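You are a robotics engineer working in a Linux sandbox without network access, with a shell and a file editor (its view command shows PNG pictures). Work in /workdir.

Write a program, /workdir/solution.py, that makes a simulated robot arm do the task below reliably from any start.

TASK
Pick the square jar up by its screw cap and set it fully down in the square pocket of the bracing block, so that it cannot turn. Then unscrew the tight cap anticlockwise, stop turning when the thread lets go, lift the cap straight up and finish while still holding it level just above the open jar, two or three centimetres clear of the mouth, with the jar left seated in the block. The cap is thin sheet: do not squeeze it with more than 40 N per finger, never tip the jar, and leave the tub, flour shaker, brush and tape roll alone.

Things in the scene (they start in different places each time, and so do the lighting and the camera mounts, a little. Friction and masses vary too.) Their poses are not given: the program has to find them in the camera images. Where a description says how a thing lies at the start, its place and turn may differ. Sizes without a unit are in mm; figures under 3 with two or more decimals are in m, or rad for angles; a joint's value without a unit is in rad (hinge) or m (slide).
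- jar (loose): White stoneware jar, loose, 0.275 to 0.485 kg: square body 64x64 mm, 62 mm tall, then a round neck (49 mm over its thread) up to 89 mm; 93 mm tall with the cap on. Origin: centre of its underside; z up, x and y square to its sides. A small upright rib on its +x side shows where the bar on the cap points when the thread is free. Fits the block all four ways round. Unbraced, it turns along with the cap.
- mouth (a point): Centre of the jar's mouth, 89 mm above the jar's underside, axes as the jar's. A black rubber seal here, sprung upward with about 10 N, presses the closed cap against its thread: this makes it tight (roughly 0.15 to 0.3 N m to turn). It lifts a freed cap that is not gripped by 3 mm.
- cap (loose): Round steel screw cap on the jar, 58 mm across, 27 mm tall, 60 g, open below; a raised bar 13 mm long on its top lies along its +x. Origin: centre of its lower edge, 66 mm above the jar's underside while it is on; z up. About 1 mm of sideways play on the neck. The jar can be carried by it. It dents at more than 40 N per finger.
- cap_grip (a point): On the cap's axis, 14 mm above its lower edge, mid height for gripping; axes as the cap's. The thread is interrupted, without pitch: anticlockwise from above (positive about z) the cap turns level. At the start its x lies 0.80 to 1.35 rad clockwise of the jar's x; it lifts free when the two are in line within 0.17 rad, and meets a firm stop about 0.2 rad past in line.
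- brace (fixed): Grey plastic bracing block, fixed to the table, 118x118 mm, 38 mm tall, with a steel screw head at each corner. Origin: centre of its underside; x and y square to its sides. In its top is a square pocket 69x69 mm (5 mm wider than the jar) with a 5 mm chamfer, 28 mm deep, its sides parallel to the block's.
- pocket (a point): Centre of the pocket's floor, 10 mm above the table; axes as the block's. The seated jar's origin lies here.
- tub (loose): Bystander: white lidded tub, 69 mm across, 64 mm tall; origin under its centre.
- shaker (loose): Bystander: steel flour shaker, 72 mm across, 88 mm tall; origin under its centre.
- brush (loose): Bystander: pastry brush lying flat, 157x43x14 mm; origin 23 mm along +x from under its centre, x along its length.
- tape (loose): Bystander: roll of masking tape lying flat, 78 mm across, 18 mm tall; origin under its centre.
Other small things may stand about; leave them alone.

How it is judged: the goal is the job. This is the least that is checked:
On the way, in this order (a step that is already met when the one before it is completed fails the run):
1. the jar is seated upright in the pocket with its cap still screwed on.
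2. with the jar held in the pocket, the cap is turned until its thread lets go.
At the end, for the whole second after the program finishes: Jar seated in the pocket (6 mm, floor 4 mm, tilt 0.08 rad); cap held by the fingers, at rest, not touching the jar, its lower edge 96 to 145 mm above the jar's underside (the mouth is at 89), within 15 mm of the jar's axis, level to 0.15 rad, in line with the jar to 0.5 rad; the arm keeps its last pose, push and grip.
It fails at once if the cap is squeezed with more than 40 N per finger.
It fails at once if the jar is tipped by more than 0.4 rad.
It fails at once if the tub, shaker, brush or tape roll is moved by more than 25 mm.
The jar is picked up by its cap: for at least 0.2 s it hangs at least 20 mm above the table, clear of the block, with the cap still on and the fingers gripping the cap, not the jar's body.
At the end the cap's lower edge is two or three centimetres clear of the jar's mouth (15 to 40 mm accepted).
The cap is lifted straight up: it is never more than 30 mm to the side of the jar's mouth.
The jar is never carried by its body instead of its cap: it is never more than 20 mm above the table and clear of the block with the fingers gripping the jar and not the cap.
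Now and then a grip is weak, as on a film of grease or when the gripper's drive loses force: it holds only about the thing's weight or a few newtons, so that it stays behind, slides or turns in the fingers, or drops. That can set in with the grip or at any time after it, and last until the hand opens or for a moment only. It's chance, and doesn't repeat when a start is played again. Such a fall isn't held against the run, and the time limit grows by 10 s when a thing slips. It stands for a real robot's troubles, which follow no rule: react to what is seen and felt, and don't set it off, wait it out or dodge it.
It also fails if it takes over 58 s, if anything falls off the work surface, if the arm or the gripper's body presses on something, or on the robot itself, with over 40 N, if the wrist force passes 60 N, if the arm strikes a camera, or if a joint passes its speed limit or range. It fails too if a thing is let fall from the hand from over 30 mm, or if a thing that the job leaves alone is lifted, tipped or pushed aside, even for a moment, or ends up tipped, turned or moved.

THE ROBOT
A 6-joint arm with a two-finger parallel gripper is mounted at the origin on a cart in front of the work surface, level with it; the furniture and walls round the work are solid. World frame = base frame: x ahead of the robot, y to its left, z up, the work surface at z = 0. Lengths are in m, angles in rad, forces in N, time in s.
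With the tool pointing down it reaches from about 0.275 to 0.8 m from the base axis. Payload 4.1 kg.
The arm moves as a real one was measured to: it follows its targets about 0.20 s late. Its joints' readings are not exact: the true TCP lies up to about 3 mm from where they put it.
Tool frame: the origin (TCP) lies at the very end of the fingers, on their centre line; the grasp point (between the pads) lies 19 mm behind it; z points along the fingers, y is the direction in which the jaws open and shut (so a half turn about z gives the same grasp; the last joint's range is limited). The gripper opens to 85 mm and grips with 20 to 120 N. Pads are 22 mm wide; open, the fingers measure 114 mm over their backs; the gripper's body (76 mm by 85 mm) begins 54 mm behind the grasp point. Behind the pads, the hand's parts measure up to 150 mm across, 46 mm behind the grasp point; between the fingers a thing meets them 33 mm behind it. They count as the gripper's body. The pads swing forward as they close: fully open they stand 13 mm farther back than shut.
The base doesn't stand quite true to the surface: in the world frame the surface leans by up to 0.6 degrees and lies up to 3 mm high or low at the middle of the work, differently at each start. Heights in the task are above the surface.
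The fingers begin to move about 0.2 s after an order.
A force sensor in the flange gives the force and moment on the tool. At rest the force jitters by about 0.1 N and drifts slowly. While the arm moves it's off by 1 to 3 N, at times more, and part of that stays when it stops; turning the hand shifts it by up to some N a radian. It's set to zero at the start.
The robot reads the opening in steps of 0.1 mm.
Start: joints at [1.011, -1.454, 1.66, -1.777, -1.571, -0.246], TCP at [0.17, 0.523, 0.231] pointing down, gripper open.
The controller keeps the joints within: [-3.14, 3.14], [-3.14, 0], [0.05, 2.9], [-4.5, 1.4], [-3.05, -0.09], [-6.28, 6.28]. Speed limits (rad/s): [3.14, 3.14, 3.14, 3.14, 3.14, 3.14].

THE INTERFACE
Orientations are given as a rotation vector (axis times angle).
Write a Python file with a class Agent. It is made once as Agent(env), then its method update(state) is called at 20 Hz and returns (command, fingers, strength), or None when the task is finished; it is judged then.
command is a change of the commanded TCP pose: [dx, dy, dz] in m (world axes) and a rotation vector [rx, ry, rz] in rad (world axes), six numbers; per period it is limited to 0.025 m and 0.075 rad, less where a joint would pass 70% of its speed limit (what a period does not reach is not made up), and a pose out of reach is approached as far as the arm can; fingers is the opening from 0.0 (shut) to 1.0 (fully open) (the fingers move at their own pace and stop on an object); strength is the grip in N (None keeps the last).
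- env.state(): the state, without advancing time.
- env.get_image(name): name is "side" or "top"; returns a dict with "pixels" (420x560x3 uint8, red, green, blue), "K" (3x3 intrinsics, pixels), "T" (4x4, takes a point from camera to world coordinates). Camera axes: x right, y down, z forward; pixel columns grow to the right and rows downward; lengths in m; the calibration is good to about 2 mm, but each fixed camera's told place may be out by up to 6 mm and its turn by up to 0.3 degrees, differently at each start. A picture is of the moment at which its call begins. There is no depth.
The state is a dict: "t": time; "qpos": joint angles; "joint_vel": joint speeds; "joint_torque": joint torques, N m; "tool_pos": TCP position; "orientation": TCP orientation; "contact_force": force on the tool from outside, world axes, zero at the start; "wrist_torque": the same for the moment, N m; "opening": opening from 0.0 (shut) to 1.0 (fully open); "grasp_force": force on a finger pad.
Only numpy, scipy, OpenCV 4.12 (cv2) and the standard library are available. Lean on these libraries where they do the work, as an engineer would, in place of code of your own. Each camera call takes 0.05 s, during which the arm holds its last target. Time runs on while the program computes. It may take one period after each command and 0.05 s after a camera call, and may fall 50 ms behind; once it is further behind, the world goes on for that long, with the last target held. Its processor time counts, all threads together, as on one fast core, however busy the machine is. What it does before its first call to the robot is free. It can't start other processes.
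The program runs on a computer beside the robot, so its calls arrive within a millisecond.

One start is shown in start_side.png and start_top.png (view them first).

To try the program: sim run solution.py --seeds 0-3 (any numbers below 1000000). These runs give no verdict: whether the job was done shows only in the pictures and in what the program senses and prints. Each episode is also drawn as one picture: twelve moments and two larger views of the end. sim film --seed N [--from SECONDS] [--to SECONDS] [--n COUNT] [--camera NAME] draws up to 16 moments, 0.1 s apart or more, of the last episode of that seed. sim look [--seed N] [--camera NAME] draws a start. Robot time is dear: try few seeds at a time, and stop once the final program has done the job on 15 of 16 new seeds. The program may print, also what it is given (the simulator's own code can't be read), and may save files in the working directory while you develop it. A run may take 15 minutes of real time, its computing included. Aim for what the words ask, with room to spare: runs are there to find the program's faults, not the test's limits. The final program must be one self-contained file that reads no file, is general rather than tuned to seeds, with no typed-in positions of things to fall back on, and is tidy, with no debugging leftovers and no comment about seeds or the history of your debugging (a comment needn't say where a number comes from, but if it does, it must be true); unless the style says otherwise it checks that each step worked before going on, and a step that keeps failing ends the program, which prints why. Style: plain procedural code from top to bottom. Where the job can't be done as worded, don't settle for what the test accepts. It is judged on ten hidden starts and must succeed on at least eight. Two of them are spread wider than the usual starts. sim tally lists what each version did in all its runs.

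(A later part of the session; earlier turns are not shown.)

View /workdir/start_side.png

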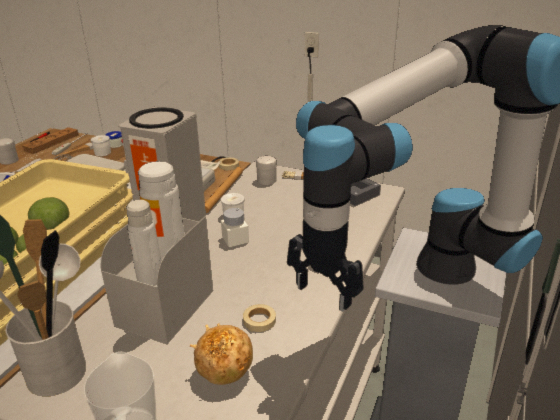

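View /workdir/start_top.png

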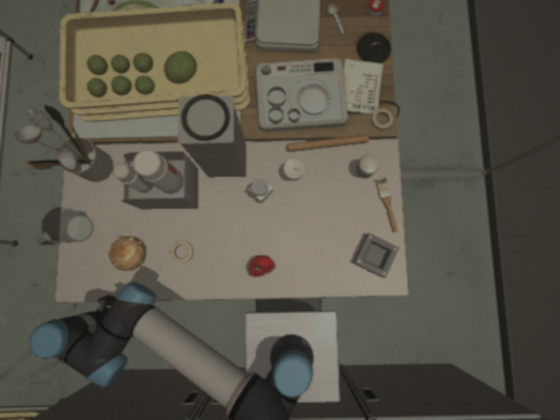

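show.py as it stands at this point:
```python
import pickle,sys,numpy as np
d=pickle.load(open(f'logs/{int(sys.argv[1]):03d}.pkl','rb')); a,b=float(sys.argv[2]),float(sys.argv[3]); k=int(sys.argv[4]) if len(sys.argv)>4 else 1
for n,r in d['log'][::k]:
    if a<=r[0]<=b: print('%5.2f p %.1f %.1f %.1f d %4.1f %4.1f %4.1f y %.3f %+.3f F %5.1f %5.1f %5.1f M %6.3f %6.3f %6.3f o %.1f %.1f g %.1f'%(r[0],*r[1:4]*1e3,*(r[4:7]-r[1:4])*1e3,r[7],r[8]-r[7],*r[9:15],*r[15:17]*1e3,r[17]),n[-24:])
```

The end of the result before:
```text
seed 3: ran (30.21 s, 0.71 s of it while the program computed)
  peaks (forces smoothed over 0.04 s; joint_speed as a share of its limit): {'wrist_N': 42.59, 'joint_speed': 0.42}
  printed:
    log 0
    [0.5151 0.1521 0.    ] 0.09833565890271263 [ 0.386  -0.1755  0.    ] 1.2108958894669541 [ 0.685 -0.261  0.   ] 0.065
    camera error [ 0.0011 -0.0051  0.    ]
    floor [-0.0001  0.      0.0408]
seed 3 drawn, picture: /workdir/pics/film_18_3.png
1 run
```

```bash
cd /workdir; python3 show.py 0 4.5 11.5; python3 show.py 0 11.5 31 3
```

View /workdir/pics/film_18_3.png

```text
 4.51 p 429.4 -91.4 232.0 d -25.4 -54.2 -30.7 y 0.254 +0.066 F  -1.0   1.2  -1.7 M -0.074  0.000  0.008 o 85.0 85.0 g 0.0 pick_up/move
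 4.56 p 424.3 -104.2 225.0 d -24.6 -49.2 -28.3 y 0.269 +0.061 F  -1.4   1.1  -1.2 M -0.077  0.023  0.007 o 85.0 85.0 g 0.0 pick_up/move
 4.61 p 419.2 -116.0 218.4 d -23.4 -44.0 -25.8 y 0.283 +0.055 F  -0.7   0.8  -0.6 M -0.063  0.020  0.006 o 85.0 85.0 g 0.0 pick_up/move
 4.66 p 414.1 -126.7 212.3 d -21.7 -38.8 -23.0 y 0.296 +0.050 F  -0.6   0.2  -0.0 M -0.077  0.031  0.013 o 85.0 85.0 g 0.0 pick_up/move
 4.71 p 409.2 -136.4 206.7 d -19.5 -33.5 -20.1 y 0.308 +0.043 F  -0.3   0.9  -0.8 M -0.078  0.047  0.011 o 85.0 85.0 g 0.0 pick_up/move
 4.76 p 404.6 -144.9 201.7 d -17.0 -28.1 -17.0 y 0.318 +0.037 F  -1.8   0.8  -1.7 M -0.080  0.058 -0.005 o 85.0 85.0 g 0.0 pick_up/move
 4.81 p 400.4 -152.4 197.2 d -14.0 -22.5 -13.8 y 0.328 +0.030 F  -1.6   1.0  -1.9 M -0.074  0.060  0.006 o 85.0 85.0 g 0.0 pick_up/move
 4.86 p 396.7 -158.6 193.4 d -10.7 -16.9 -10.4 y 0.336 +0.023 F  -1.3   0.9  -1.8 M -0.069  0.058  0.014 o 85.0 85.0 g 0.0 pick_up/move
 4.91 p 393.6 -163.8 190.3 d -7.6 -11.8 -9.2 y 0.342 +0.016 F  -2.1   1.4  -1.8 M -0.088  0.073  0.020 o 85.0 85.0 g 0.0 k_up/move_to_height/move
 4.96 p 391.1 -167.7 187.8 d -5.1 -7.8 -12.2 y 0.347 +0.011 F  -1.9   0.2  -1.4 M -0.072  0.082  0.027 o 85.0 85.0 g 0.0 k_up/move_to_height/move
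 5.01 p 389.3 -170.6 185.9 d -3.3 -5.0 -18.4 y 0.351 +0.007 F  -1.1  -0.0  -0.5 M -0.075  0.071 -0.013 o 85.0 85.0 g 0.0 k_up/move_to_height/move
 5.06 p 388.1 -172.5 183.8 d -2.1 -3.0 -26.4 y 0.354 +0.005 F  -0.7  -0.0   0.2 M -0.049  0.050  0.001 o 85.0 85.0 g 0.0 k_up/move_to_height/move
 5.11 p 387.4 -173.8 180.6 d -1.4 -1.8 -34.4 y 0.355 +0.003 F  -1.1  -1.0   0.4 M -0.057  0.054  0.018 o 85.0 85.0 g 0.0 k_up/move_to_height/move
 5.16 p 387.0 -174.6 175.9 d -1.0 -0.9 -41.2 y 0.357 +0.002 F  -1.0  -0.3   0.3 M -0.028  0.043  0.004 o 85.0 85.0 g 0.0 k_up/move_to_height/move
 5.21 p 386.8 -175.2 169.4 d -0.8 -0.4 -45.8 y 0.357 +0.001 F  -2.3  -0.5   0.1 M -0.010  0.037  0.002 o 85.0 85.0 g 0.0 k_up/move_to_height/move
 5.26 p 386.7 -175.5 161.3 d -0.7 -0.0 -47.7 y 0.358 +0.001 F  -0.3  -1.1   0.6 M -0.027  0.043  0.021 o 85.0 85.0 g 0.0 k_up/move_to_height/move
 5.31 p 386.7 -175.7 151.9 d -0.7  0.2 -46.5 y 0.358 +0.000 F  -0.3  -0.3  -0.4 M -0.016  0.029  0.011 o 85.0 85.0 g 0.0 k_up/move_to_height/move
 5.36 p 386.7 -175.9 142.0 d -0.7  0.4 -42.0 y 0.358 +0.000 F  -0.4   0.5   0.7 M -0.020  0.028 -0.002 o 85.0 85.0 g 0.0 k_up/move_to_height/move
 5.41 p 386.6 -175.9 131.9 d -0.6  0.4 -33.9 y 0.358 +0.000 F  -1.2   0.2   0.1 M -0.007  0.039  0.015 o 85.0 85.0 g 0.0 k_up/move_to_height/move
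 5.46 p 386.5 -175.9 122.6 d -0.5  0.4 -24.8 y 0.358 +0.000 F  -1.3   0.7  -0.4 M -0.001  0.032  0.016 o 85.0 85.0 g 0.0 k_up/move_to_height/move
 5.51 p 386.3 -175.8 114.7 d -0.3  0.3 -17.4 y 0.358 +0.000 F  -1.5   0.1  -2.6 M -0.010  0.026  0.011 o 85.0 85.0 g 0.0 k_up/move_to_height/move
 5.56 p 386.2 -175.7 108.7 d -0.2  0.1 -12.3 y 0.358 +0.000 F  -0.3   0.2  -1.6 M -0.007  0.026  0.022 o 85.0 85.0 g 0.0 k_up/move_to_height/move
 5.61 p 386.1 -175.6 104.6 d -0.1  0.1 -9.2 y 0.359 +0.000 F  -0.9   0.0  -0.8 M -0.026  0.025  0.008 o 85.0 85.0 g 0.0 k_up/move_to_height/move
 5.66 p 386.0 -175.6 101.8 d -0.0  0.0 -7.7 y 0.359 +0.000 F  -1.5   0.3  -0.4 M -0.008  0.033  0.009 o 85.0 85.0 g 0.0 k_up/move_to_height/move
 5.71 p 386.0 -175.6 99.8 d -0.0  0.0 -7.2 y 0.359 +0.000 F  -1.4   1.1   0.7 M -0.015  0.022 -0.001 o 85.0 85.0 g 0.0 k_up/move_to_height/move
 5.76 p 386.1 -175.6 98.1 d -0.1  0.1 -7.3 y 0.359 +0.000 F  -0.8   0.5   0.5 M -0.012  0.015  0.017 o 85.0 85.0 g 0.0 k_up/move_to_height/move
 5.81 p 386.0 -175.6 96.7 d -0.0  0.0 -7.7 y 0.359 +0.000 F  -1.1   0.2   0.1 M  0.006  0.024  0.008 o 85.0 85.0 g 0.0 k_up/move_to_height/move
 5.86 p 386.0 -175.6 95.2 d -0.0  0.0 -8.1 y 0.359 +0.000 F  -1.4   0.0  -0.4 M -0.006  0.028  0.025 o 85.0 85.0 g 0.0 k_up/move_to_height/move
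 5.91 p 386.0 -175.6 93.6 d -0.0  0.0 -8.5 y 0.359 -0.000 F  -2.3   0.6  -0.7 M -0.030  0.024  0.008 o 85.0 85.0 g 0.0 k_up/move_to_height/move
 5.96 p 386.0 -175.6 91.9 d -0.0  0.0 -8.9 y 0.359 -0.000 F  -1.0   0.1  -0.3 M -0.016  0.029  0.004 o 85.0 85.0 g 0.0 k_up/move_to_height/move
 6.01 p 386.0 -175.6 90.2 d -0.0  0.0 -9.2 y 0.359 -0.000 F  -2.1   0.7  -0.6 M  0.001  0.047  0.011 o 85.0 85.0 g 0.0 k_up/move_to_height/move
 6.06 p 386.0 -175.6 88.4 d -0.0  0.0 -9.4 y 0.359 -0.000 F  -2.1   0.3   0.5 M -0.013  0.019  0.009 o 85.0 85.0 g 0.0 k_up/move_to_height/move
 6.11 p 386.0 -175.6 86.5 d -0.0  0.0 -9.4 y 0.359 -0.000 F  -1.3   0.6   0.5 M  0.005  0.027 -0.005 o 85.0 85.0 g 0.0 k_up/move_to_height/move
 6.16 p 386.0 -175.6 84.5 d -0.0  0.0 -9.3 y 0.359 -0.000 F  -1.3  -0.1   0.1 M -0.007  0.049  0.013 o 85.0 85.0 g 0.0 k_up/move_to_height/move
 6.21 p 386.0 -175.6 82.5 d -0.0  0.0 -9.0 y 0.359 -0.000 F  -1.7  -0.5   0.4 M -0.006  0.039  0.006 o 85.0 85.0 g 0.0 k_up/move_to_height/move
 6.26 p 386.0 -175.6 80.6 d -0.0  0.0 -8.6 y 0.359 +0.000 F  -1.3   1.1   0.3 M -0.013  0.021 -0.003 o 85.0 85.0 g 0.0 k_up/move_to_height/move
 6.31 p 386.0 -175.6 78.7 d -0.0  0.0 -8.1 y 0.359 -0.000 F  -1.6   0.8   0.1 M -0.001  0.009  0.000 o 85.0 85.0 g 0.0 k_up/move_to_height/move
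 6.36 p 386.0 -175.6 76.8 d -0.0  0.0 -7.3 y 0.359 +0.000 F  -1.2   0.9  -0.7 M -0.014  0.017  0.008 o 85.0 85.0 g 0.0 k_up/move_to_height/move
 6.41 p 386.0 -175.6 75.1 d -0.0  0.0 -6.4 y 0.359 -0.000 F  -0.6   1.2  -0.5 M -0.000  0.049  0.016 o 85.0 85.0 g 0.0 k_up/move_to_height/move
 6.46 p 386.0 -175.6 73.5 d -0.0  0.0 -5.3 y 0.359 -0.000 F  -1.1   0.2   0.0 M -0.015  0.031  0.004 o 85.0 85.0 g 0.0 k_up/move_to_height/move
 6.51 p 386.0 -175.6 72.1 d  0.0  0.0 -4.1 y 0.359 +0.000 F  -1.5   0.2   0.4 M -0.014  0.025  0.016 o 85.0 85.0 g 0.0 k_up/move_to_height/move
 6.56 p 386.0 -175.5 70.9 d -0.0 -0.0 -2.9 y 0.359 -0.000 F  -1.6   0.5   0.2 M -0.009  0.029  0.032 o 85.0 85.0 g 0.0 _up/centre_on_cap/settle
 6.61 p 386.0 -175.5 69.9 d  0.0 -0.0 -1.9 y 0.359 +0.000 F  -1.2   0.9   0.3 M -0.000  0.024  0.014 o 85.0 85.0 g 0.0 _up/centre_on_cap/settle
 6.66 p 386.0 -175.5 69.2 d  0.0 -0.0 -1.2 y 0.359 +0.000 F  -1.5   1.3   0.1 M  0.003  0.021  0.023 o 85.0 85.0 g 0.0 _up/centre_on_cap/settle
 6.71 p 386.0 -175.5 68.8 d  0.0 -0.0 -0.8 y 0.359 +0.000 F  -1.5   0.7  -0.1 M -0.003  0.015  0.003 o 85.0 85.0 g 0.0 _up/centre_on_cap/settle
 6.76 p 386.0 -175.5 68.5 d  0.0 -0.0 -0.5 y 0.359 +0.000 F  -1.2   1.1   0.2 M -0.003  0.021  0.019 o 85.0 85.0 g 0.0 re_on_cap/average_wrench
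 6.81 p 386.0 -175.5 68.3 d  0.0 -0.0 -0.3 y 0.359 +0.000 F  -1.5   1.0   0.5 M  0.006  0.029  0.002 o 85.0 85.0 g 0.0 re_on_cap/average_wrench
 6.86 p 386.0 -175.5 68.2 d  0.0  0.0 -0.2 y 0.359 -0.000 F  -1.7   0.8   0.0 M -0.008  0.047  0.015 o 85.0 85.0 g 0.0 re_on_cap/average_wrench
 6.91 p 386.0 -175.6 68.1 d -0.0  0.0 -0.1 y 0.359 +0.000 F  -1.6   0.3   0.3 M  0.010  0.019  0.016 o 85.0 85.0 g 0.0 re_on_cap/average_wrench
 6.96 p 386.0 -175.5 68.1 d  0.0 -0.0 -0.1 y 0.359 +0.000 F  -1.7   0.8   0.3 M -0.012  0.019  0.004 o 85.0 84.2 g 0.0 pick_up/centre_on_cap
 7.01 p 386.0 -175.5 68.0 d -0.0  0.0 -0.0 y 0.359 -0.000 F  -1.7   0.4  -0.1 M -0.003  0.033  0.020 o 85.0 83.4 g 0.0 pick_up/centre_on_cap
 7.06 p 386.0 -175.6 68.0 d -0.0  0.0 -0.0 y 0.359 +0.000 F  -1.5   0.5   0.3 M  0.003  0.029  0.019 o 85.0 82.6 g 0.0 pick_up/centre_on_cap
 7.11 p 386.0 -175.5 68.0 d -0.0 -0.0 -0.0 y 0.359 +0.000 F  -1.8   0.5   0.2 M -0.019  0.039  0.007 o 85.0 81.8 g 0.0 pick_up/centre_on_cap
 7.16 p 386.0 -175.5 68.0 d -0.0 -0.0 -0.0 y 0.359 -0.000 F  -1.7   0.4   0.4 M -0.008  0.023  0.024 o 85.0 81.0 g 0.0 pick_up/centre_on_cap
 7.21 p 386.0 -175.6 68.0 d -0.0  0.0 -0.0 y 0.359 +0.000 F  -1.8   0.7   0.2 M -0.008  0.030  0.024 o 84.2 80.2 g 0.0 pick_up/centre_on_cap
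 7.26 p 386.0 -175.5 68.0 d -0.0 -0.0  0.0 y 0.359 +0.000 F  -1.6   0.3  -0.1 M -0.014  0.040  0.015 o 83.5 79.4 g 0.0 pick_up/centre_on_cap
 7.31 p 386.0 -175.5 68.0 d -0.0  0.0  0.0 y 0.359 -0.000 F  -1.8   0.1  -0.1 M -0.008  0.012  0.017 o 82.7 78.6 g 0.0 pick_up/centre_on_cap
 7.36 p 386.0 -175.6 68.0 d  0.0  0.0  0.0 y 0.359 +0.000 F  -1.9   0.6  -0.3 M -0.012  0.021  0.013 o 81.9 77.8 g 0.0 pick_up/centre_on_cap
 7.41 p 386.0 -175.6 68.0 d -0.0  0.0 -0.0 y 0.359 +0.000 F  -1.6   0.6  -0.0 M -0.000  0.032  0.014 o 81.1 77.0 g 0.0 pick_up/centre_on_cap
 7.46 p 386.0 -175.5 68.0 d -0.0 -0.0  0.0 y 0.359 -0.000 F  -2.0   0.3  -0.0 M -0.001  0.023  0.019 o 80.3 76.2 g 0.0 pick_up/centre_on_cap
 7.51 p 386.0 -175.5 68.0 d -0.0 -0.0  0.0 y 0.359 -0.000 F  -2.0   0.2  -0.2 M  0.017  0.013  0.007 o 79.5 75.4 g 0.0 pick_up/centre_on_cap
 7.56 p 386.0 -175.5 68.0 d -0.0  0.0 -0.0 y 0.359 -0.000 F  -1.8   0.5   0.1 M  0.019  0.022  0.018 o 78.7 74.6 g 0.0 pick_up/centre_on_cap
 7.61 p 386.0 -175.5 68.0 d  0.0 -0.0  0.0 y 0.359 +0.000 F  -1.6   0.4   0.1 M -0.010  0.029  0.009 o 77.9 73.8 g 0.0 pick_up/centre_on_cap
 7.66 p 386.0 -175.5 68.0 d -0.0 -0.0  0.0 y 0.359 -0.000 F  -1.7   0.3   0.1 M -0.003  0.011  0.032 o 77.1 73.0 g 0.0 pick_up/centre_on_cap
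 7.71 p 386.0 -175.6 68.0 d -0.0  0.0 -0.0 y 0.359 +0.000 F  -1.9   0.4   0.4 M  0.002  0.051  0.021 o 76.3 72.2 g 0.0 pick_up/centre_on_cap
 7.76 p 386.0 -175.6 68.0 d  0.0  0.0  0.0 y 0.359 -0.000 F  -1.8   0.3   0.3 M -0.003  0.030  0.009 o 75.5 71.4 g 0.0 pick_up/centre_on_cap
 7.81 p 386.0 -175.5 68.0 d -0.0 -0.0  0.0 y 0.359 -0.000 F  -2.1   0.3   0.2 M -0.014  0.027  0.027 o 74.7 70.6 g 0.0 pick_up/centre_on_cap
 7.86 p 386.0 -175.6 68.0 d -0.0  0.0  0.0 y 0.359 +0.000 F  -1.9   0.5   0.2 M -0.022  0.018  0.013 o 73.9 69.8 g 0.0 pick_up/centre_on_cap
 7.91 p 386.0 -175.5 68.0 d -0.0  0.0  0.0 y 0.359 -0.000 F  -1.6   0.3   0.2 M  0.007  0.045  0.010 o 73.1 69.0 g 0.0 pick_up/centre_on_cap
 7.96 p 386.0 -175.5 68.0 d -0.0  0.0  0.0 y 0.359 -0.000 F  -1.7   0.1   0.1 M  0.001  0.028  0.018 o 72.3 68.2 g 0.0 pick_up/centre_on_cap
 8.01 p 386.0 -175.6 68.0 d -0.0  0.0  0.0 y 0.359 +0.000 F  -1.7   0.2   0.0 M -0.016  0.018  0.009 o 71.5 67.4 g 0.0 pick_up/centre_on_cap
 8.06 p 386.0 -175.5 68.0 d  0.0 -0.0  0.0 y 0.359 +0.000 F  -1.5   0.4   0.3 M -0.009  0.043  0.011 o 70.7 66.6 g 0.0 pick_up/centre_on_cap
 8.11 p 386.0 -175.5 68.0 d -0.0  0.0  0.0 y 0.359 -0.000 F  -1.5   0.3   0.3 M -0.018  0.028  0.009 o 69.9 65.8 g 0.0 pick_up/centre_on_cap
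 8.16 p 386.0 -175.5 68.0 d -0.0 -0.0  0.0 y 0.359 -0.000 F  -1.7   0.4  -0.1 M  0.007  0.022  0.027 o 69.1 65.0 g 0.0 pick_up/centre_on_cap
 8.21 p 386.0 -175.6 68.0 d -0.0  0.0 -0.0 y 0.359 +0.000 F  -1.9   0.1  -0.0 M -0.015  0.019  0.027 o 68.3 64.2 g 0.0 pick_up/centre_on_cap
 8.26 p 386.0 -175.6 68.0 d -0.0  0.0  0.0 y 0.359 +0.000 F  -2.2   0.5   0.5 M -0.020  0.030 -0.004 o 67.5 63.4 g 0.0 pick_up/centre_on_cap
 8.31 p 386.0 -175.5 68.0 d -0.0 -0.0  0.0 y 0.359 -0.000 F  -2.0   0.4   0.1 M -0.017  0.031  0.016 o 66.7 62.6 g 0.0 pick_up/centre_on_cap
 8.36 p 386.0 -175.5 68.0 d -0.0 -0.0  0.0 y 0.359 -0.000 F  -1.9   0.4   0.1 M  0.003  0.033  0.005 o 65.9 61.8 g 0.0 pick_up/centre_on_cap
 8.41 p 386.0 -175.5 68.0 d -0.0 -0.0  0.0 y 0.359 -0.000 F  -1.4   0.1   0.1 M -0.008  0.028  0.007 o 65.1 61.0 g 0.0 pick_up/centre_on_cap
 8.46 p 386.0 -175.6 68.0 d -0.0  0.0  0.0 y 0.359 +0.000 F  -1.9   0.3   0.3 M -0.003  0.044  0.012 o 64.3 60.2 g 0.0 pick_up/centre_on_cap
 8.51 p 386.0 -175.5 68.0 d -0.0 -0.0  0.0 y 0.359 -0.000 F  -1.7  -0.1  -0.0 M -0.004  0.038  0.002 o 63.5 59.4 g 0.0 pick_up/centre_on_cap
 8.56 p 386.0 -175.6 68.0 d -0.0  0.0 -0.0 y 0.359 +0.000 F  -1.5   0.5  -0.2 M -0.025  0.011  0.010 o 62.7 58.6 g 0.0 pick_up/centre_on_cap
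 8.61 p 386.0 -175.5 68.0 d -0.0 -0.0  0.0 y 0.359 -0.000 F  -1.6   0.2  -0.2 M -0.033  0.039  0.017 o 61.9 57.8 g 0.0 pick_up/centre_on_cap
 8.66 p 386.0 -175.6 68.0 d -0.0  0.0 -0.0 y 0.359 +0.000 F  -1.8   0.5   0.0 M -0.006  0.029  0.012 o 61.1 57.0 g 0.0 pick_up/centre_on_cap
 8.71 p 386.0 -175.5 68.0 d -0.0  0.0 -0.0 y 0.359 -0.000 F  -1.5   0.3  -0.2 M  0.007  0.024  0.002 o 60.3 56.2 g 0.0 pick_up/centre_on_cap
 8.76 p 386.0 -175.6 68.0 d -0.0  0.0  0.0 y 0.359 +0.000 F  -1.7   0.5   0.1 M  0.003  0.011  0.028 o 59.5 55.4 g 0.0 pick_up/centre_on_cap
 8.81 p 386.1 -175.5 68.0 d -0.4 -0.1 -0.0 y 0.359 -0.000 F  -0.6   0.4   0.5 M  0.122 -0.197  0.015 o 58.7 58.7 g 0.5 ck_up/centre_on_cap/move
 8.86 p 386.1 -175.6 68.1 d -0.8 -0.2 -0.1 y 0.359 -0.000 F  -0.3   0.5   0.5 M  0.105 -0.304  0.006 o 57.9 58.7 g 0.6 ck_up/centre_on_cap/move
 8.91 p 386.1 -175.6 68.1 d -0.8 -0.2 -0.1 y 0.359 -0.000 F  -1.6   1.8   3.3 M  0.424 -0.099 -0.004 o 57.2 58.7 g 9.3 _up/centre_on_cap/settle
 8.96 p 386.1 -175.6 68.2 d -0.8 -0.2 -0.2 y 0.359 -0.000 F  -0.8   2.5   5.5 M  0.585 -0.200  0.010 o 56.7 58.7 g 27.1 _up/centre_on_cap/settle
 9.01 p 386.0 -175.7 68.3 d -0.7 -0.1 -0.3 y 0.359 -0.000 F  -0.0   1.7   4.2 M  0.384 -0.369 -0.008 o 56.5 58.7 g 31.4 _up/centre_on_cap/settle
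 9.06 p 385.6 -175.7 68.1 d -0.3 -0.1 -0.1 y 0.359 -0.000 F  -1.7   0.8  -0.7 M  0.010  0.041  0.008 o 58.6 0.0 g 0.0 ck_up/centre_on_cap/grip
 9.11 p 385.5 -175.7 68.0 d -0.2 -0.1 -0.0 y 0.359 -0.000 F  -1.6   1.0  -0.6 M -0.014  0.048  0.015 o 58.7 0.0 g 0.0 ck_up/centre_on_cap/grip
 9.16 p 385.4 -175.8 68.0 d -0.1 -0.0 -0.0 y 0.359 +0.000 F  -1.4   0.6  -0.4 M -0.023  0.023  0.024 o 58.7 0.0 g 0.0 ck_up/centre_on_cap/grip
 9.21 p 385.4 -175.8 68.0 d -0.1 -0.0  0.0 y 0.359 -0.000 F  -1.8   0.4  -0.1 M -0.007  0.019  0.015 o 58.7 0.0 g 0.0 ck_up/centre_on_cap/grip
 9.26 p 385.3 -175.8 68.0 d -0.0 -0.0 -0.0 y 0.359 +0.000 F  -1.7   0.7  -0.2 M -0.016  0.030  0.020 o 58.7 0.0 g 0.0 ck_up/centre_on_cap/grip
 9.31 p 385.5 -175.9 68.2 d -0.2  0.1 -0.2 y 0.359 -0.000 F  -3.8   2.5   7.2 M  0.576  0.426  0.055 o 56.5 0.0 g 33.1 ck_up/centre_on_cap/grip
 9.36 p 385.5 -175.9 68.2 d -0.2  0.1 -0.2 y 0.359 -0.000 F  -3.2   2.2   6.0 M  0.484  0.343  0.027 o 56.5 0.0 g 32.9 ck_up/centre_on_cap/grip
 9.41 p 385.5 -175.9 68.2 d -0.2  0.1 -0.2 y 0.359 -0.000 F  -3.0   2.6   5.3 M  0.464  0.299  0.027 o 56.5 85.0 g 32.9 pick_up/open_hand
 9.46 p 385.5 -175.9 68.3 d -0.2  0.1 -0.3 y 0.359 -0.000 F  -3.3   2.2   5.6 M  0.437  0.308  0.024 o 56.5 85.0 g 32.9 pick_up/open_hand
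 9.51 p 385.5 -175.9 68.2 d -0.2  0.1 -0.2 y 0.359 -0.000 F  -3.0   2.5   5.4 M  0.458  0.278  0.031 o 56.5 85.0 g 32.9 pick_up/open_hand
 9.56 p 385.5 -175.9 68.3 d -0.2  0.1 -0.3 y 0.359 -0.000 F  -3.0   1.9   5.7 M  0.461  0.296  0.017 o 56.5 85.0 g 32.9 pick_up/open_hand
 9.61 p 385.5 -175.9 68.3 d -0.2  0.1 -0.3 y 0.359 -0.000 F  -3.3   2.1   5.5 M  0.467  0.281  0.010 o 56.5 85.0 g 32.9 pick_up/open_hand
 9.66 p 385.4 -175.8 68.1 d -0.0  0.0 -0.1 y 0.359 -0.000 F  -1.7   0.9  -0.5 M  0.001  0.024  0.012 o 62.4 85.0 g 0.0 pick_up/open_hand
 9.71 p 385.3 -175.8 68.0 d -0.0 -0.0 -0.0 y 0.359 -0.000 F  -1.8   0.5  -0.4 M -0.014  0.028  0.017 o 69.4 85.0 g 0.0 pick_up/open_hand
 9.76 p 385.3 -175.8 68.0 d -0.0  0.0 -0.0 y 0.359 -0.000 F  -1.5   0.7  -0.3 M -0.003  0.043  0.021 o 76.2 85.0 g 0.0 pick_up/open_hand
< truncated lines 107-140 >
...24 F  -0.3  -2.0  -0.9 M -0.035  0.011 -0.007 o 85.0 85.0 g 0.0 pick_up/move
11.61 p 385.3 -175.8 68.0 d -0.0  0.0 -0.0 y -1.167 -0.045 F   0.8  -1.6  -0.6 M -0.041 -0.012 -0.003 o 85.0 85.0 g 0.0 _up/centre_on_cap/settle
11.76 p 385.3 -175.8 68.0 d -0.0  0.0  0.0 y -1.201 -0.012 F   0.5  -2.1  -0.9 M -0.038  0.016 -0.012 o 85.0 85.0 g 0.0 _up/centre_on_cap/settle
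11.91 p 385.3 -175.8 68.0 d -0.0  0.0 -0.0 y -1.210 -0.003 F   0.8  -2.1  -1.0 M -0.035  0.007 -0.016 o 85.0 85.0 g 0.0 re_on_cap/average_wrench
12.06 p 385.3 -175.8 68.0 d -0.0  0.0  0.0 y -1.212 -0.001 F   0.6  -2.0  -0.5 M -0.049  0.011 -0.026 o 85.0 84.2 g 0.0 pick_up/centre_on_cap
12.21 p 385.3 -175.8 68.0 d -0.0 -0.0  0.0 y -1.212 -0.000 F   0.3  -1.6  -0.5 M -0.030 -0.002 -0.012 o 85.0 81.8 g 0.0 pick_up/centre_on_cap
12.36 p 385.3 -175.8 68.0 d -0.0  0.0  0.0 y -1.212 -0.000 F   1.0  -1.9  -0.6 M -0.037  0.012 -0.014 o 83.5 79.4 g 0.0 pick_up/centre_on_cap
12.51 p 385.3 -175.8 68.0 d -0.0  0.0  0.0 y -1.212 -0.000 F   0.2  -1.7  -0.8 M -0.036  0.017 -0.008 o 81.1 77.0 g 0.0 pick_up/centre_on_cap
12.66 p 385.3 -175.8 68.0 d  0.0  0.0  0.0 y -1.212 -0.000 F   0.8  -1.9  -1.0 M -0.051  0.012 -0.027 o 78.7 74.6 g 0.0 pick_up/centre_on_cap
12.81 p 385.3 -175.8 68.0 d -0.0  0.0  0.0 y -1.212 +0.000 F   0.7  -1.8  -0.7 M -0.041  0.010 -0.024 o 76.3 72.2 g 0.0 pick_up/centre_on_cap
12.96 p 385.3 -175.8 68.0 d -0.0  0.0  0.0 y -1.212 +0.000 F   0.6  -1.9  -0.7 M -0.028  0.011 -0.008 o 73.9 69.8 g 0.0 pick_up/centre_on_cap
13.11 p 385.3 -175.8 68.0 d -0.0  0.0  0.0 y -1.212 -0.000 F   0.7  -2.2  -0.9 M -0.029  0.016 -0.027 o 71.5 67.4 g 0.0 pick_up/centre_on_cap
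13.26 p 385.3 -175.8 68.0 d -0.0 -0.0  0.0 y -1.212 +0.000 F   0.4  -2.0  -1.2 M -0.045  0.012 -0.016 o 69.1 65.0 g 0.0 pick_up/centre_on_cap
13.41 p 385.3 -175.8 68.0 d  0.9 -2.5  0.0 y -1.212 -0.000 F   0.5  -1.5  -0.6 M  0.151  0.039 -0.024 o 66.7 67.5 g 0.3 ck_up/centre_on_cap/move
13.56 p 385.7 -176.8 68.0 d  1.4 -3.8  0.0 y -1.212 -0.000 F  -0.3   0.1  -1.2 M  0.409  0.167 -0.024 o 64.3 67.5 g 0.8 _up/centre_on_cap/settle
13.71 p 386.6 -179.3 68.0 d  0.5 -1.3  0.0 y -1.212 -0.000 F   0.3  -1.1  -0.5 M  0.175  0.094 -0.030 o 67.5 67.5 g 0.4 _up/centre_on_cap/settle
13.86 p 387.0 -180.2 68.0 d  0.1 -0.4  0.0 y -1.212 -0.000 F   0.0  -1.1  -0.0 M  0.238  0.096 -0.020 o 67.5 0.0 g 0.5 ck_up/centre_on_cap/grip
14.01 p 387.1 -180.5 68.0 d  0.1 -0.1  0.0 y -1.212 -0.000 F  -0.1  -0.6   0.1 M  0.242  0.098  0.003 o 67.5 0.0 g 0.5 ck_up/centre_on_cap/grip
14.16 p 387.2 -180.7 68.1 d -0.1  0.1 -0.1 y -1.212 -0.000 F  -1.9   0.2   7.9 M  0.300  0.469  0.001 o 56.5 0.0 g 35.7 ck_up/centre_on_cap/grip
14.31 p 387.2 -180.7 68.2 d -0.1  0.1  2.9 y -1.212 -0.000 F  -0.5  -0.3   4.3 M  0.235  0.274 -0.015 o 56.5 0.0 g 35.4 move_to_height/move
14.46 p 386.9 -180.4 69.3 d  0.3 -0.2 15.6 y -1.212 +0.000 F   0.4  -1.2  -6.1 M -0.031  0.017 -0.031 o 56.5 0.0 g 34.4 move_to_height/move
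14.61 p 386.8 -180.4 77.6 d  0.3 -0.2 26.1 y -1.212 +0.000 F   0.4  -2.4  -6.4 M -0.019  0.008 -0.019 o 56.5 0.0 g 34.4 move_to_height/move
14.76 p 387.0 -180.5 92.9 d  0.1 -0.1 28.7 y -1.212 +0.000 F   0.4  -0.9  -5.9 M -0.036 -0.003 -0.007 o 56.5 0.0 g 34.4 move_to_height/move
14.91 p 387.1 -180.6 110.6 d -0.0  0.0 21.6 y -1.212 -0.000 F  -0.0  -2.6  -5.8 M -0.042 -0.007 -0.021 o 56.5 0.0 g 34.4 move_to_height/move
15.06 p 387.1 -180.6 124.6 d  1.5  1.6  8.4 y -1.212 +0.003 F  -0.0  -3.0  -5.0 M -0.036 -0.008 -0.020 o 56.5 0.0 g 34.4 move
15.21 p 387.8 -179.8 130.7 d  8.5  8.8  2.3 y -1.211 +0.017 F  -0.4  -2.2  -5.0 M -0.129  0.063 -0.017 o 56.5 0.0 g 34.4 move
15.36 p 392.4 -174.9 132.2 d 16.7 18.3  0.8 y -1.201 +0.035 F   0.2  -2.5  -5.1 M -0.131  0.066 -0.034 o 56.5 0.0 g 34.4 move
15.51 p 402.1 -164.3 132.6 d 23.2 28.1  0.4 y -1.181 +0.050 F   1.3  -2.5  -5.6 M -0.145  0.035 -0.028 o 56.5 0.0 g 34.4 move
15.66 p 416.2 -147.7 132.7 d 27.1 37.5  0.3 y -1.151 +0.063 F   2.1  -2.5  -4.5 M -0.135  0.015 -0.026 o 56.5 0.0 g 34.4 move
15.81 p 432.9 -125.3 132.7 d 28.4 46.1  0.3 y -1.113 +0.072 F   0.5  -2.4  -6.2 M -0.130  0.000 -0.011 o 56.5 0.0 g 34.4 move
15.96 p 450.8 -97.5 132.7 d 27.1 53.2  0.3 y -1.069 +0.077 F   1.2  -3.1  -5.5 M -0.110 -0.023 -0.031 o 56.5 0.0 g 34.4 move
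16.11 p 468.1 -65.3 132.7 d 23.7 58.1  0.3 y -1.021 +0.080 F  -0.4  -1.7  -8.1 M -0.083 -0.041 -0.018 o 56.5 0.0 g 34.4 move
16.26 p 483.6 -29.7 132.7 d 19.0 60.3  0.3 y -0.972 +0.078 F   1.2  -1.7  -3.6 M -0.066 -0.069 -0.012 o 56.5 0.0 g 34.4 move
16.41 p 496.2 7.5 132.7 d 13.6 59.1  0.3 y -0.922 +0.074 F  -2.0  -2.8  -5.3 M -0.033 -0.068 -0.013 o 56.5 0.0 g 34.4 move
16.56 p 505.4 44.2 132.7 d  8.5 54.3  0.3 y -0.876 +0.066 F   1.3  -2.0  -5.3 M  0.009 -0.060 -0.023 o 56.5 0.0 g 34.4 move
16.71 p 511.3 78.4 132.7 d  4.4 45.7  0.3 y -0.834 +0.054 F   1.0  -3.0  -3.6 M  0.037 -0.078 -0.013 o 56.5 0.0 g 34.4 move
16.86 p 514.4 107.6 132.6 d  1.8 33.4  0.4 y -0.800 +0.039 F   0.5  -0.1  -5.8 M  0.074 -0.042 -0.012 o 56.5 0.0 g 34.4 move
17.01 p 515.6 129.4 132.7 d  0.6 17.7  0.3 y -0.774 +0.020 F   0.8  -0.5  -4.5 M  0.085 -0.029 -0.002 o 56.5 0.0 g 34.4 move
17.16 p 515.9 141.8 132.5 d  0.3  5.3 -9.2 y -0.760 +0.006 F   1.0  -0.1  -5.9 M  0.096 -0.001 -0.008 o 56.5 0.0 g 34.4 move_to_height/move
17.31 p 516.0 145.8 127.8 d  0.2  1.2 -9.8 y -0.755 +0.001 F   0.9  -0.9  -5.2 M  0.020 -0.029  0.002 o 56.5 0.0 g 34.4 settle
17.46 p 515.9 146.8 120.7 d  0.3  0.3 -2.7 y -0.754 +0.000 F   0.5  -1.3  -6.0 M -0.025 -0.028 -0.017 o 56.5 0.0 g 34.4 settle
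17.61 p 515.9 147.0 118.3 d  0.3  0.1 -0.3 y -0.754 +0.000 F   0.7  -1.0  -5.1 M -0.037 -0.022 -0.009 o 56.5 0.0 g 34.4 average_wrench
17.76 p 515.9 147.0 117.7 d  0.3  0.0  0.3 y -0.754 +0.000 F   1.2  -0.7  -5.1 M -0.032 -0.024 -0.008 o 56.5 0.0 g 34.4 average_wrench
17.91 p 515.9 147.0 117.6 d  0.3  0.0 -1.4 y -0.754 -0.000 F   0.4  -0.8  -5.2 M -0.027 -0.030 -0.000 o 56.5 0.0 g 34.4 
18.06 p 515.9 147.0 116.6 d  0.3  0.0 -2.2 y -0.754 -0.000 F   0.4  -1.2  -5.2 M -0.024 -0.039 -0.023 o 56.5 0.0 g 34.4 
18.21 p 515.9 147.0 115.0 d  0.3  0.0 -2.4 y -0.754 -0.000 F   1.4  -1.5  -4.5 M -0.020 -0.012 -0.029 o 56.5 0.0 g 34.4 
18.36 p 515.9 147.0 113.3 d  0.3  0.0 -2.5 y -0.754 -0.000 F   1.3  -0.8  -4.6 M -0.011 -0.039 -0.020 o 56.5 0.0 g 34.4 
18.51 p 515.9 147.0 111.5 d  0.3 -0.0 -2.5 y -0.754 -0.000 F   1.4  -1.8  -4.8 M -0.026 -0.014 -0.009 o 56.5 0.0 g 34.4 
18.66 p 515.9 147.0 109.7 d  0.3  0.0 -2.5 y -0.754 -0.000 F   0.7  -0.6  -5.2 M -0.022 -0.026 -0.015 o 56.5 0.0 g 34.4 
18.81 p 516.3 147.1 108.5 d -0.1 -0.1  0.3 y -0.754 -0.000 F  -0.9   1.0   5.6 M  0.271  0.325  0.002 o 56.5 0.0 g 35.5 average_wrench
18.96 p 516.3 147.1 108.5 d -0.2 -0.1  0.2 y -0.754 -0.000 F   0.4  -0.4   2.1 M -0.128 -0.015  0.005 o 56.5 0.0 g 35.2 average_wrench
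19.11 p 516.3 147.0 108.7 d -0.1  0.1  0.0 y -0.754 +0.000 F   1.1  -1.3  -0.6 M -0.298 -0.239  0.014 o 56.5 0.0 g 34.9 average_wrench
19.26 p 516.3 146.9 108.7 d -0.1  0.1  0.0 y -0.754 +0.000 F   0.9  -1.3  -0.8 M -0.309 -0.247  0.004 o 56.5 70.0 g 34.9 open_hand
19.41 p 516.3 146.9 108.8 d -0.1  0.1 -0.0 y -0.754 +0.000 F   1.0  -1.4  -0.9 M -0.331 -0.252 -0.022 o 56.5 70.0 g 34.9 open_hand
19.56 p 516.0 147.1 108.6 d  0.2 -0.1  0.1 y -0.754 -0.021 F  -0.2  -0.1  -1.5 M  0.143  0.224 -0.002 o 70.0 70.0 g 0.6 move
19.71 p 516.1 147.1 108.6 d  0.1 -0.1  0.1 y -0.764 -0.107 F  -0.1  -0.2  -1.3 M  0.161  0.198  0.003 o 70.0 70.0 g 0.6 move
19.86 p 516.0 147.2 108.6 d  0.2 -0.1  0.1 y -0.824 -0.203 F  -0.1   0.2  -0.2 M  0.300  0.397  0.012 o 70.0 70.0 g 1.0 move
20.01 p 516.0 147.3 108.7 d  0.2 -0.3  0.1 y -0.944 -0.274 F  -2.5   1.6   1.4 M  0.656  0.715  0.049 o 70.0 70.0 g 1.8 move
20.16 p 516.0 147.4 108.8 d  0.2 -0.4 -0.0 y -1.110 -0.310 F  -3.0   1.4   1.9 M  0.989  0.837  0.085 o 70.0 70.0 g 2.4 move
20.31 p 516.1 147.6 108.9 d  0.1 -0.6 -0.2 y -1.301 -0.310 F  -4.8   3.3   3.8 M  1.391  0.926  0.123 o 70.0 70.0 g 3.0 move
20.46 p 516.2 147.7 109.1 d  0.0 -0.7 -0.3 y -1.494 -0.272 F  -2.3   2.2   5.5 M  1.688  0.808  0.124 o 70.0 70.0 g 3.3 move
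20.61 p 516.2 147.6 109.1 d -0.0 -0.5 -0.3 y -1.667 -0.197 F  -0.7   1.0   4.5 M  1.031  0.417  0.081 o 70.0 70.0 g 2.0 move
20.76 p 516.2 147.4 109.0 d -0.0 -0.4 -0.2 y -1.795 -0.089 F  -1.9  -1.1   2.0 M  0.844  0.306  0.057 o 70.0 70.0 g 1.7 settle
20.91 p 516.2 147.4 109.0 d -0.1 -0.4 -0.2 y -1.859 -0.025 F  -0.6  -0.4   2.5 M  0.785  0.244  0.073 o 70.0 70.0 g 1.6 settle
21.06 p 516.2 147.4 109.0 d -0.1 -0.4 -0.2 y -1.877 -0.006 F  -1.1  -0.1   2.4 M  0.866  0.247  0.073 o 70.0 70.0 g 1.7 settle
21.21 p 516.3 147.4 109.0 d -0.1 -0.4 -0.2 y -1.882 -0.002 F  -0.8  -0.1   2.8 M  0.897  0.281  0.081 o 70.0 70.0 g 1.7 average_wrench
21.36 p 516.3 147.4 109.0 d -0.1 -0.4 -0.2 y -1.883 -0.001 F  -1.3   0.1   3.3 M  0.914  0.276  0.072 o 70.0 0.0 g 1.7 grip
21.51 p 516.3 147.4 109.0 d -0.1 -0.4 -0.3 y -1.883 -0.000 F  -1.2  -0.1   3.2 M  0.893  0.270  0.081 o 70.0 0.0 g 1.7 grip
21.66 p 516.4 147.4 109.3 d -0.2 -0.4 -0.5 y -1.883 -0.000 F  -4.3  -0.0  10.3 M  0.819  0.972  0.015 o 49.7 0.0 g 6.3 grip
21.81 p 516.7 148.2 110.5 d -1.3 -0.7 -1.8 y -1.880 +0.057 F -11.4   4.6  29.3 M  2.007  3.018 -0.011 o 32.1 0.0 g 28.5 
21.96 p 516.3 148.2 110.6 d -1.7 -0.3 -1.8 y -1.849 +0.085 F -12.3   3.9  28.8 M  1.635  3.038 -0.079 o 30.9 0.0 g 27.8 
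22.11 p 515.7 148.8 110.8 d -2.0 -0.5 -2.0 y -1.796 +0.093 F -13.0   5.1  32.1 M  2.304  3.499 -0.017 o 25.7 0.0 g 30.3 
22.26 p 514.8 149.7 111.0 d -2.2 -0.7 -2.2 y -1.738 +0.094 F -15.9  11.6  36.8 M  3.897  4.146  0.089 o 12.1 0.0 g 28.4 
22.41 p 513.6 150.0 110.6 d -2.1 -0.2 -1.8 y -1.678 +0.095 F -12.7   7.3  27.1 M  2.704  3.263  0.028 o 4.5 0.0 g 32.7 
22.56 p 512.4 150.3 110.1 d -1.7 -0.1 -1.4 y -1.619 +0.095 F  -9.4   5.3  20.9 M  2.159  2.619 -0.013 o 4.5 0.0 g 29.9 
22.71 p 511.4 150.7 109.8 d -1.1 -0.3 -1.0 y -1.559 +0.095 F  -7.0   3.5  16.7 M  1.588  2.040 -0.017 o 4.4 0.0 g 28.5 
22.86 p 510.8 151.0 109.6 d -0.8 -0.3 -0.9 y -1.499 +0.096 F  -5.2   2.8  12.4 M  1.396  1.675 -0.056 o 4.1 0.0 g 28.1 
23.01 p 510.3 151.2 109.5 d -0.6 -0.3 -0.7 y -1.439 +0.096 F  -4.0   2.3  11.6 M  1.414  1.518 -0.127 o 4.0 0.0 g 26.9 
23.16 p 510.0 151.3 109.4 d -0.5 -0.3 -0.7 y -1.379 +0.096 F  -4.1   2.6  10.3 M  1.331  1.356 -0.136 o 4.0 0.0 g 26.1 
23.31 p 509.8 151.5 109.4 d -0.4 -0.3 -0.6 y -1.319 +0.096 F  -3.3   2.9  11.0 M  1.390  1.355 -0.215 o 4.0 0.0 g 26.3 
23.46 p 509.6 151.8 109.5 d -0.5 -0.4 -0.8 y -1.259 +0.096 F  -4.6   4.1  11.8 M  1.594  1.552 -0.165 o 3.3 0.0 g 25.2 
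23.61 p 509.4 152.1 109.6 d -0.6 -0.3 -0.8 y -1.199 +0.096 F  -5.0   4.6  13.8 M  1.901  1.708 -0.081 o 1.7 0.0 g 24.3 
23.76 p 509.1 152.3 109.4 d -0.5 -0.3 -0.7 y -1.139 +0.096 F  -3.1   3.7   9.4 M  1.451  1.122 -0.076 o 0.7 0.0 g 27.3 
23.91 p 508.9 152.5 109.3 d -0.3 -0.2 -0.6 y -1.079 +0.096 F  -2.6   3.8   8.4 M  1.314  0.932 -0.069 o 0.5 0.0 g 24.4 
24.06 p 508.7 152.6 109.1 d -0.2 -0.2 -0.4 y -1.019 +0.096 F  -1.2   2.6   4.7 M  1.021  0.653 -0.088 o 0.4 0.0 g 22.2 
24.21 p 508.6 152.7 109.0 d -0.0 -0.3 -0.3 y -0.960 +0.096 F  -1.6   2.2   4.5 M  0.951  0.730 -0.105 o 0.4 0.0 g 21.8 
24.36 p 508.6 152.8 109.1 d -0.1 -0.3 -0.3 y -0.899 +0.096 F  -2.3   2.4   5.3 M  1.085  0.829 -0.082 o 0.4 0.0 g 21.0 
24.51 p 508.5 152.5 108.8 d  0.0  0.0 -0.1 y -0.840 +0.096 F   0.7  -1.5   0.3 M -0.021 -0.006 -0.012 o 0.0 0.0 g 0.0 
24.66 p 508.5 152.5 108.8 d  0.1 -0.0  0.0 y -0.780 +0.096 F   0.6  -1.0  -0.1 M -0.034  0.003 -0.025 o 0.0 0.0 g 0.0 
24.81 p 508.5 152.5 108.8 d  0.1 -0.1  0.0 y -0.720 +0.096 F   0.7  -1.0  -0.8 M -0.022  0.012 -0.002 o 0.0 0.0 g 0.0 
24.96 p 508.6 152.4 108.8 d  0.1 -0.0 -0.0 y -0.660 +0.096 F   0.2  -0.9   0.3 M -0.013 -0.025  0.013 o 0.0 0.0 g 0.0 
25.11 p 508.7 152.4 108.8 d  0.0  0.0  0.0 y -0.600 +0.096 F   0.8   0.1  -0.4 M -0.022  0.013 -0.009 o 0.0 0.0 g 0.0 
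25.26 p 508.7 152.4 108.8 d  0.1 -0.0  0.0 y -0.540 +0.096 F   1.1  -1.2  -0.9 M -0.030  0.006 -0.020 o 0.0 0.0 g 0.0 
25.41 p 508.7 152.4 108.8 d  0.0 -0.0 -0.0 y -0.480 +0.096 F   0.4   0.2  -0.4 M -0.019 -0.009 -0.011 o 0.0 0.0 g 0.0 
25.56 p 508.8 152.4 108.8 d  0.0 -0.0  0.0 y -0.420 +0.096 F   0.9  -0.2  -0.6 M -0.006 -0.002 -0.003 o 0.0 0.0 g 0.0 
25.71 p 508.8 152.4 108.8 d  0.0 -0.0 -0.0 y -0.360 +0.096 F  -0.0  -1.0  -0.3 M -0.004  0.005 -0.015 o 0.0 0.0 g 0.0 
25.86 p 508.8 152.4 108.8 d  0.0 -0.0 -0.0 y -0.300 +0.096 F   1.0  -1.1  -0.2 M -0.022 -0.007 -0.013 o 0.0 0.0 g 0.0 
26.01 p 508.8 152.4 108.8 d  0.0 -0.0  0.0 y -0.240 +0.096 F   0.0   0.5  -1.8 M -0.011 -0.001  0.002 o 0.0 0.0 g 0.0 
26.16 p 508.8 152.4 108.8 d -0.0  0.0 -0.0 y -0.180 +0.096 F   0.6   0.3  -0.3 M -0.018  0.011  0.020 o 0.0 0.0 g 0.0 
26.31 p 508.8 152.4 108.8 d -0.0  0.0 -0.0 y -0.124 -0.069 F   0.4  -0.3  -0.9 M -0.004 -0.002  0.005 o 0.0 0.0 g 0.0 move
26.46 p 508.9 152.4 108.8 d -0.0  0.0  0.0 y -0.150 -0.194 F   0.4   0.4  -0.6 M -0.004  0.019  0.011 o 0.0 0.0 g 0.0 move
26.61 p 508.9 152.4 108.8 d -0.0  0.0 -0.0 y -0.264 -0.096 F   0.3  -0.9  -0.3 M -0.010  0.005 -0.019 o 0.0 0.0 g 0.0 average_wrench
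26.76 p 508.8 152.4 108.8 d -0.0  0.0 -0.0 y -0.334 -0.026 F   0.4  -0.5  -1.0 M -0.010  0.012 -0.014 o 0.0 0.0 g 0.0 average_wrench
26.91 p 508.8 152.4 108.8 d -0.0  0.0  0.0 y -0.354 -0.006 F   0.5  -0.7  -0.1 M -0.000 -0.001 -0.007 o 0.0 0.0 g 0.0 average_wrench
27.06 p 508.8 152.4 108.8 d  0.0  0.0  1.1 y -0.358 -0.001 F   0.6  -0.7  -0.6 M -0.021 -0.010 -0.009 o 0.0 0.0 g 0.0 move_to_height/move
27.21 p 508.8 152.4 109.3 d  0.0  0.0  3.6 y -0.360 -0.000 F   0.3  -0.6  -0.9 M -0.042 -0.004 -0.004 o 0.0 0.0 g 0.0 move_to_height/move
27.36 p 508.8 152.4 111.4 d  0.0  0.0  6.2 y -0.360 -0.000 F  -0.0  -0.7  -1.3 M -0.013 -0.007  0.015 o 0.0 0.0 g 0.0 move_to_height/move
27.51 p 508.8 152.4 115.0 d  0.0  0.0  8.2 y -0.360 -0.000 F  -0.2   0.1  -1.4 M -0.008  0.012  0.021 o 0.0 0.0 g 0.0 move_to_height/move
27.66 p 508.9 152.4 119.9 d -0.0  0.0  9.6 y -0.360 +0.000 F  -0.1  -1.2  -1.0 M -0.027  0.006  0.005 o 0.0 0.0 g 0.0 move_to_height/move
27.81 p 508.9 152.4 125.8 d -0.0  0.0 10.2 y -0.360 +0.000 F  -0.0  -1.3  -1.0 M -0.039  0.002  0.006 o 0.0 0.0 g 0.0 move_to_height/move
27.96 p 508.9 152.4 132.1 d -0.0  0.0 10.2 y -0.360 +0.000 F   0.1  -0.7  -0.9 M -0.017 -0.004 -0.009 o 0.0 0.0 g 0.0 move_to_height/move
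28.11 p 508.9 152.4 138.5 d -0.0 -0.0  9.5 y -0.360 -0.000 F   0.2  -0.6  -1.3 M -0.023  0.015  0.001 o 0.0 0.0 g 0.0 move_to_height/move
28.26 p 508.9 152.4 144.5 d -0.0  0.0  8.1 y -0.360 -0.000 F   0.1  -0.7  -1.8 M -0.028  0.004  0.002 o 0.0 0.0 g 0.0 move_to_height/move
28.41 p 508.9 152.4 149.7 d -0.0  0.0  6.0 y -0.360 +0.000 F   0.3   0.1  -0.9 M -0.004 -0.003 -0.012 o 0.0 0.0 g 0.0 move_to_height/move
28.56 p 508.9 152.4 153.6 d -0.0  0.0  3.2 y -0.360 -0.000 F   0.2  -0.1  -1.1 M -0.020 -0.005 -0.003 o 0.0 0.0 g 0.0 move_to_height/move
28.71 p 508.9 152.4 155.8 d -0.0  0.0  0.9 y -0.360 -0.000 F   0.0   0.3  -0.9 M -0.013 -0.004 -0.007 o 0.0 0.0 g 0.0 settle
```

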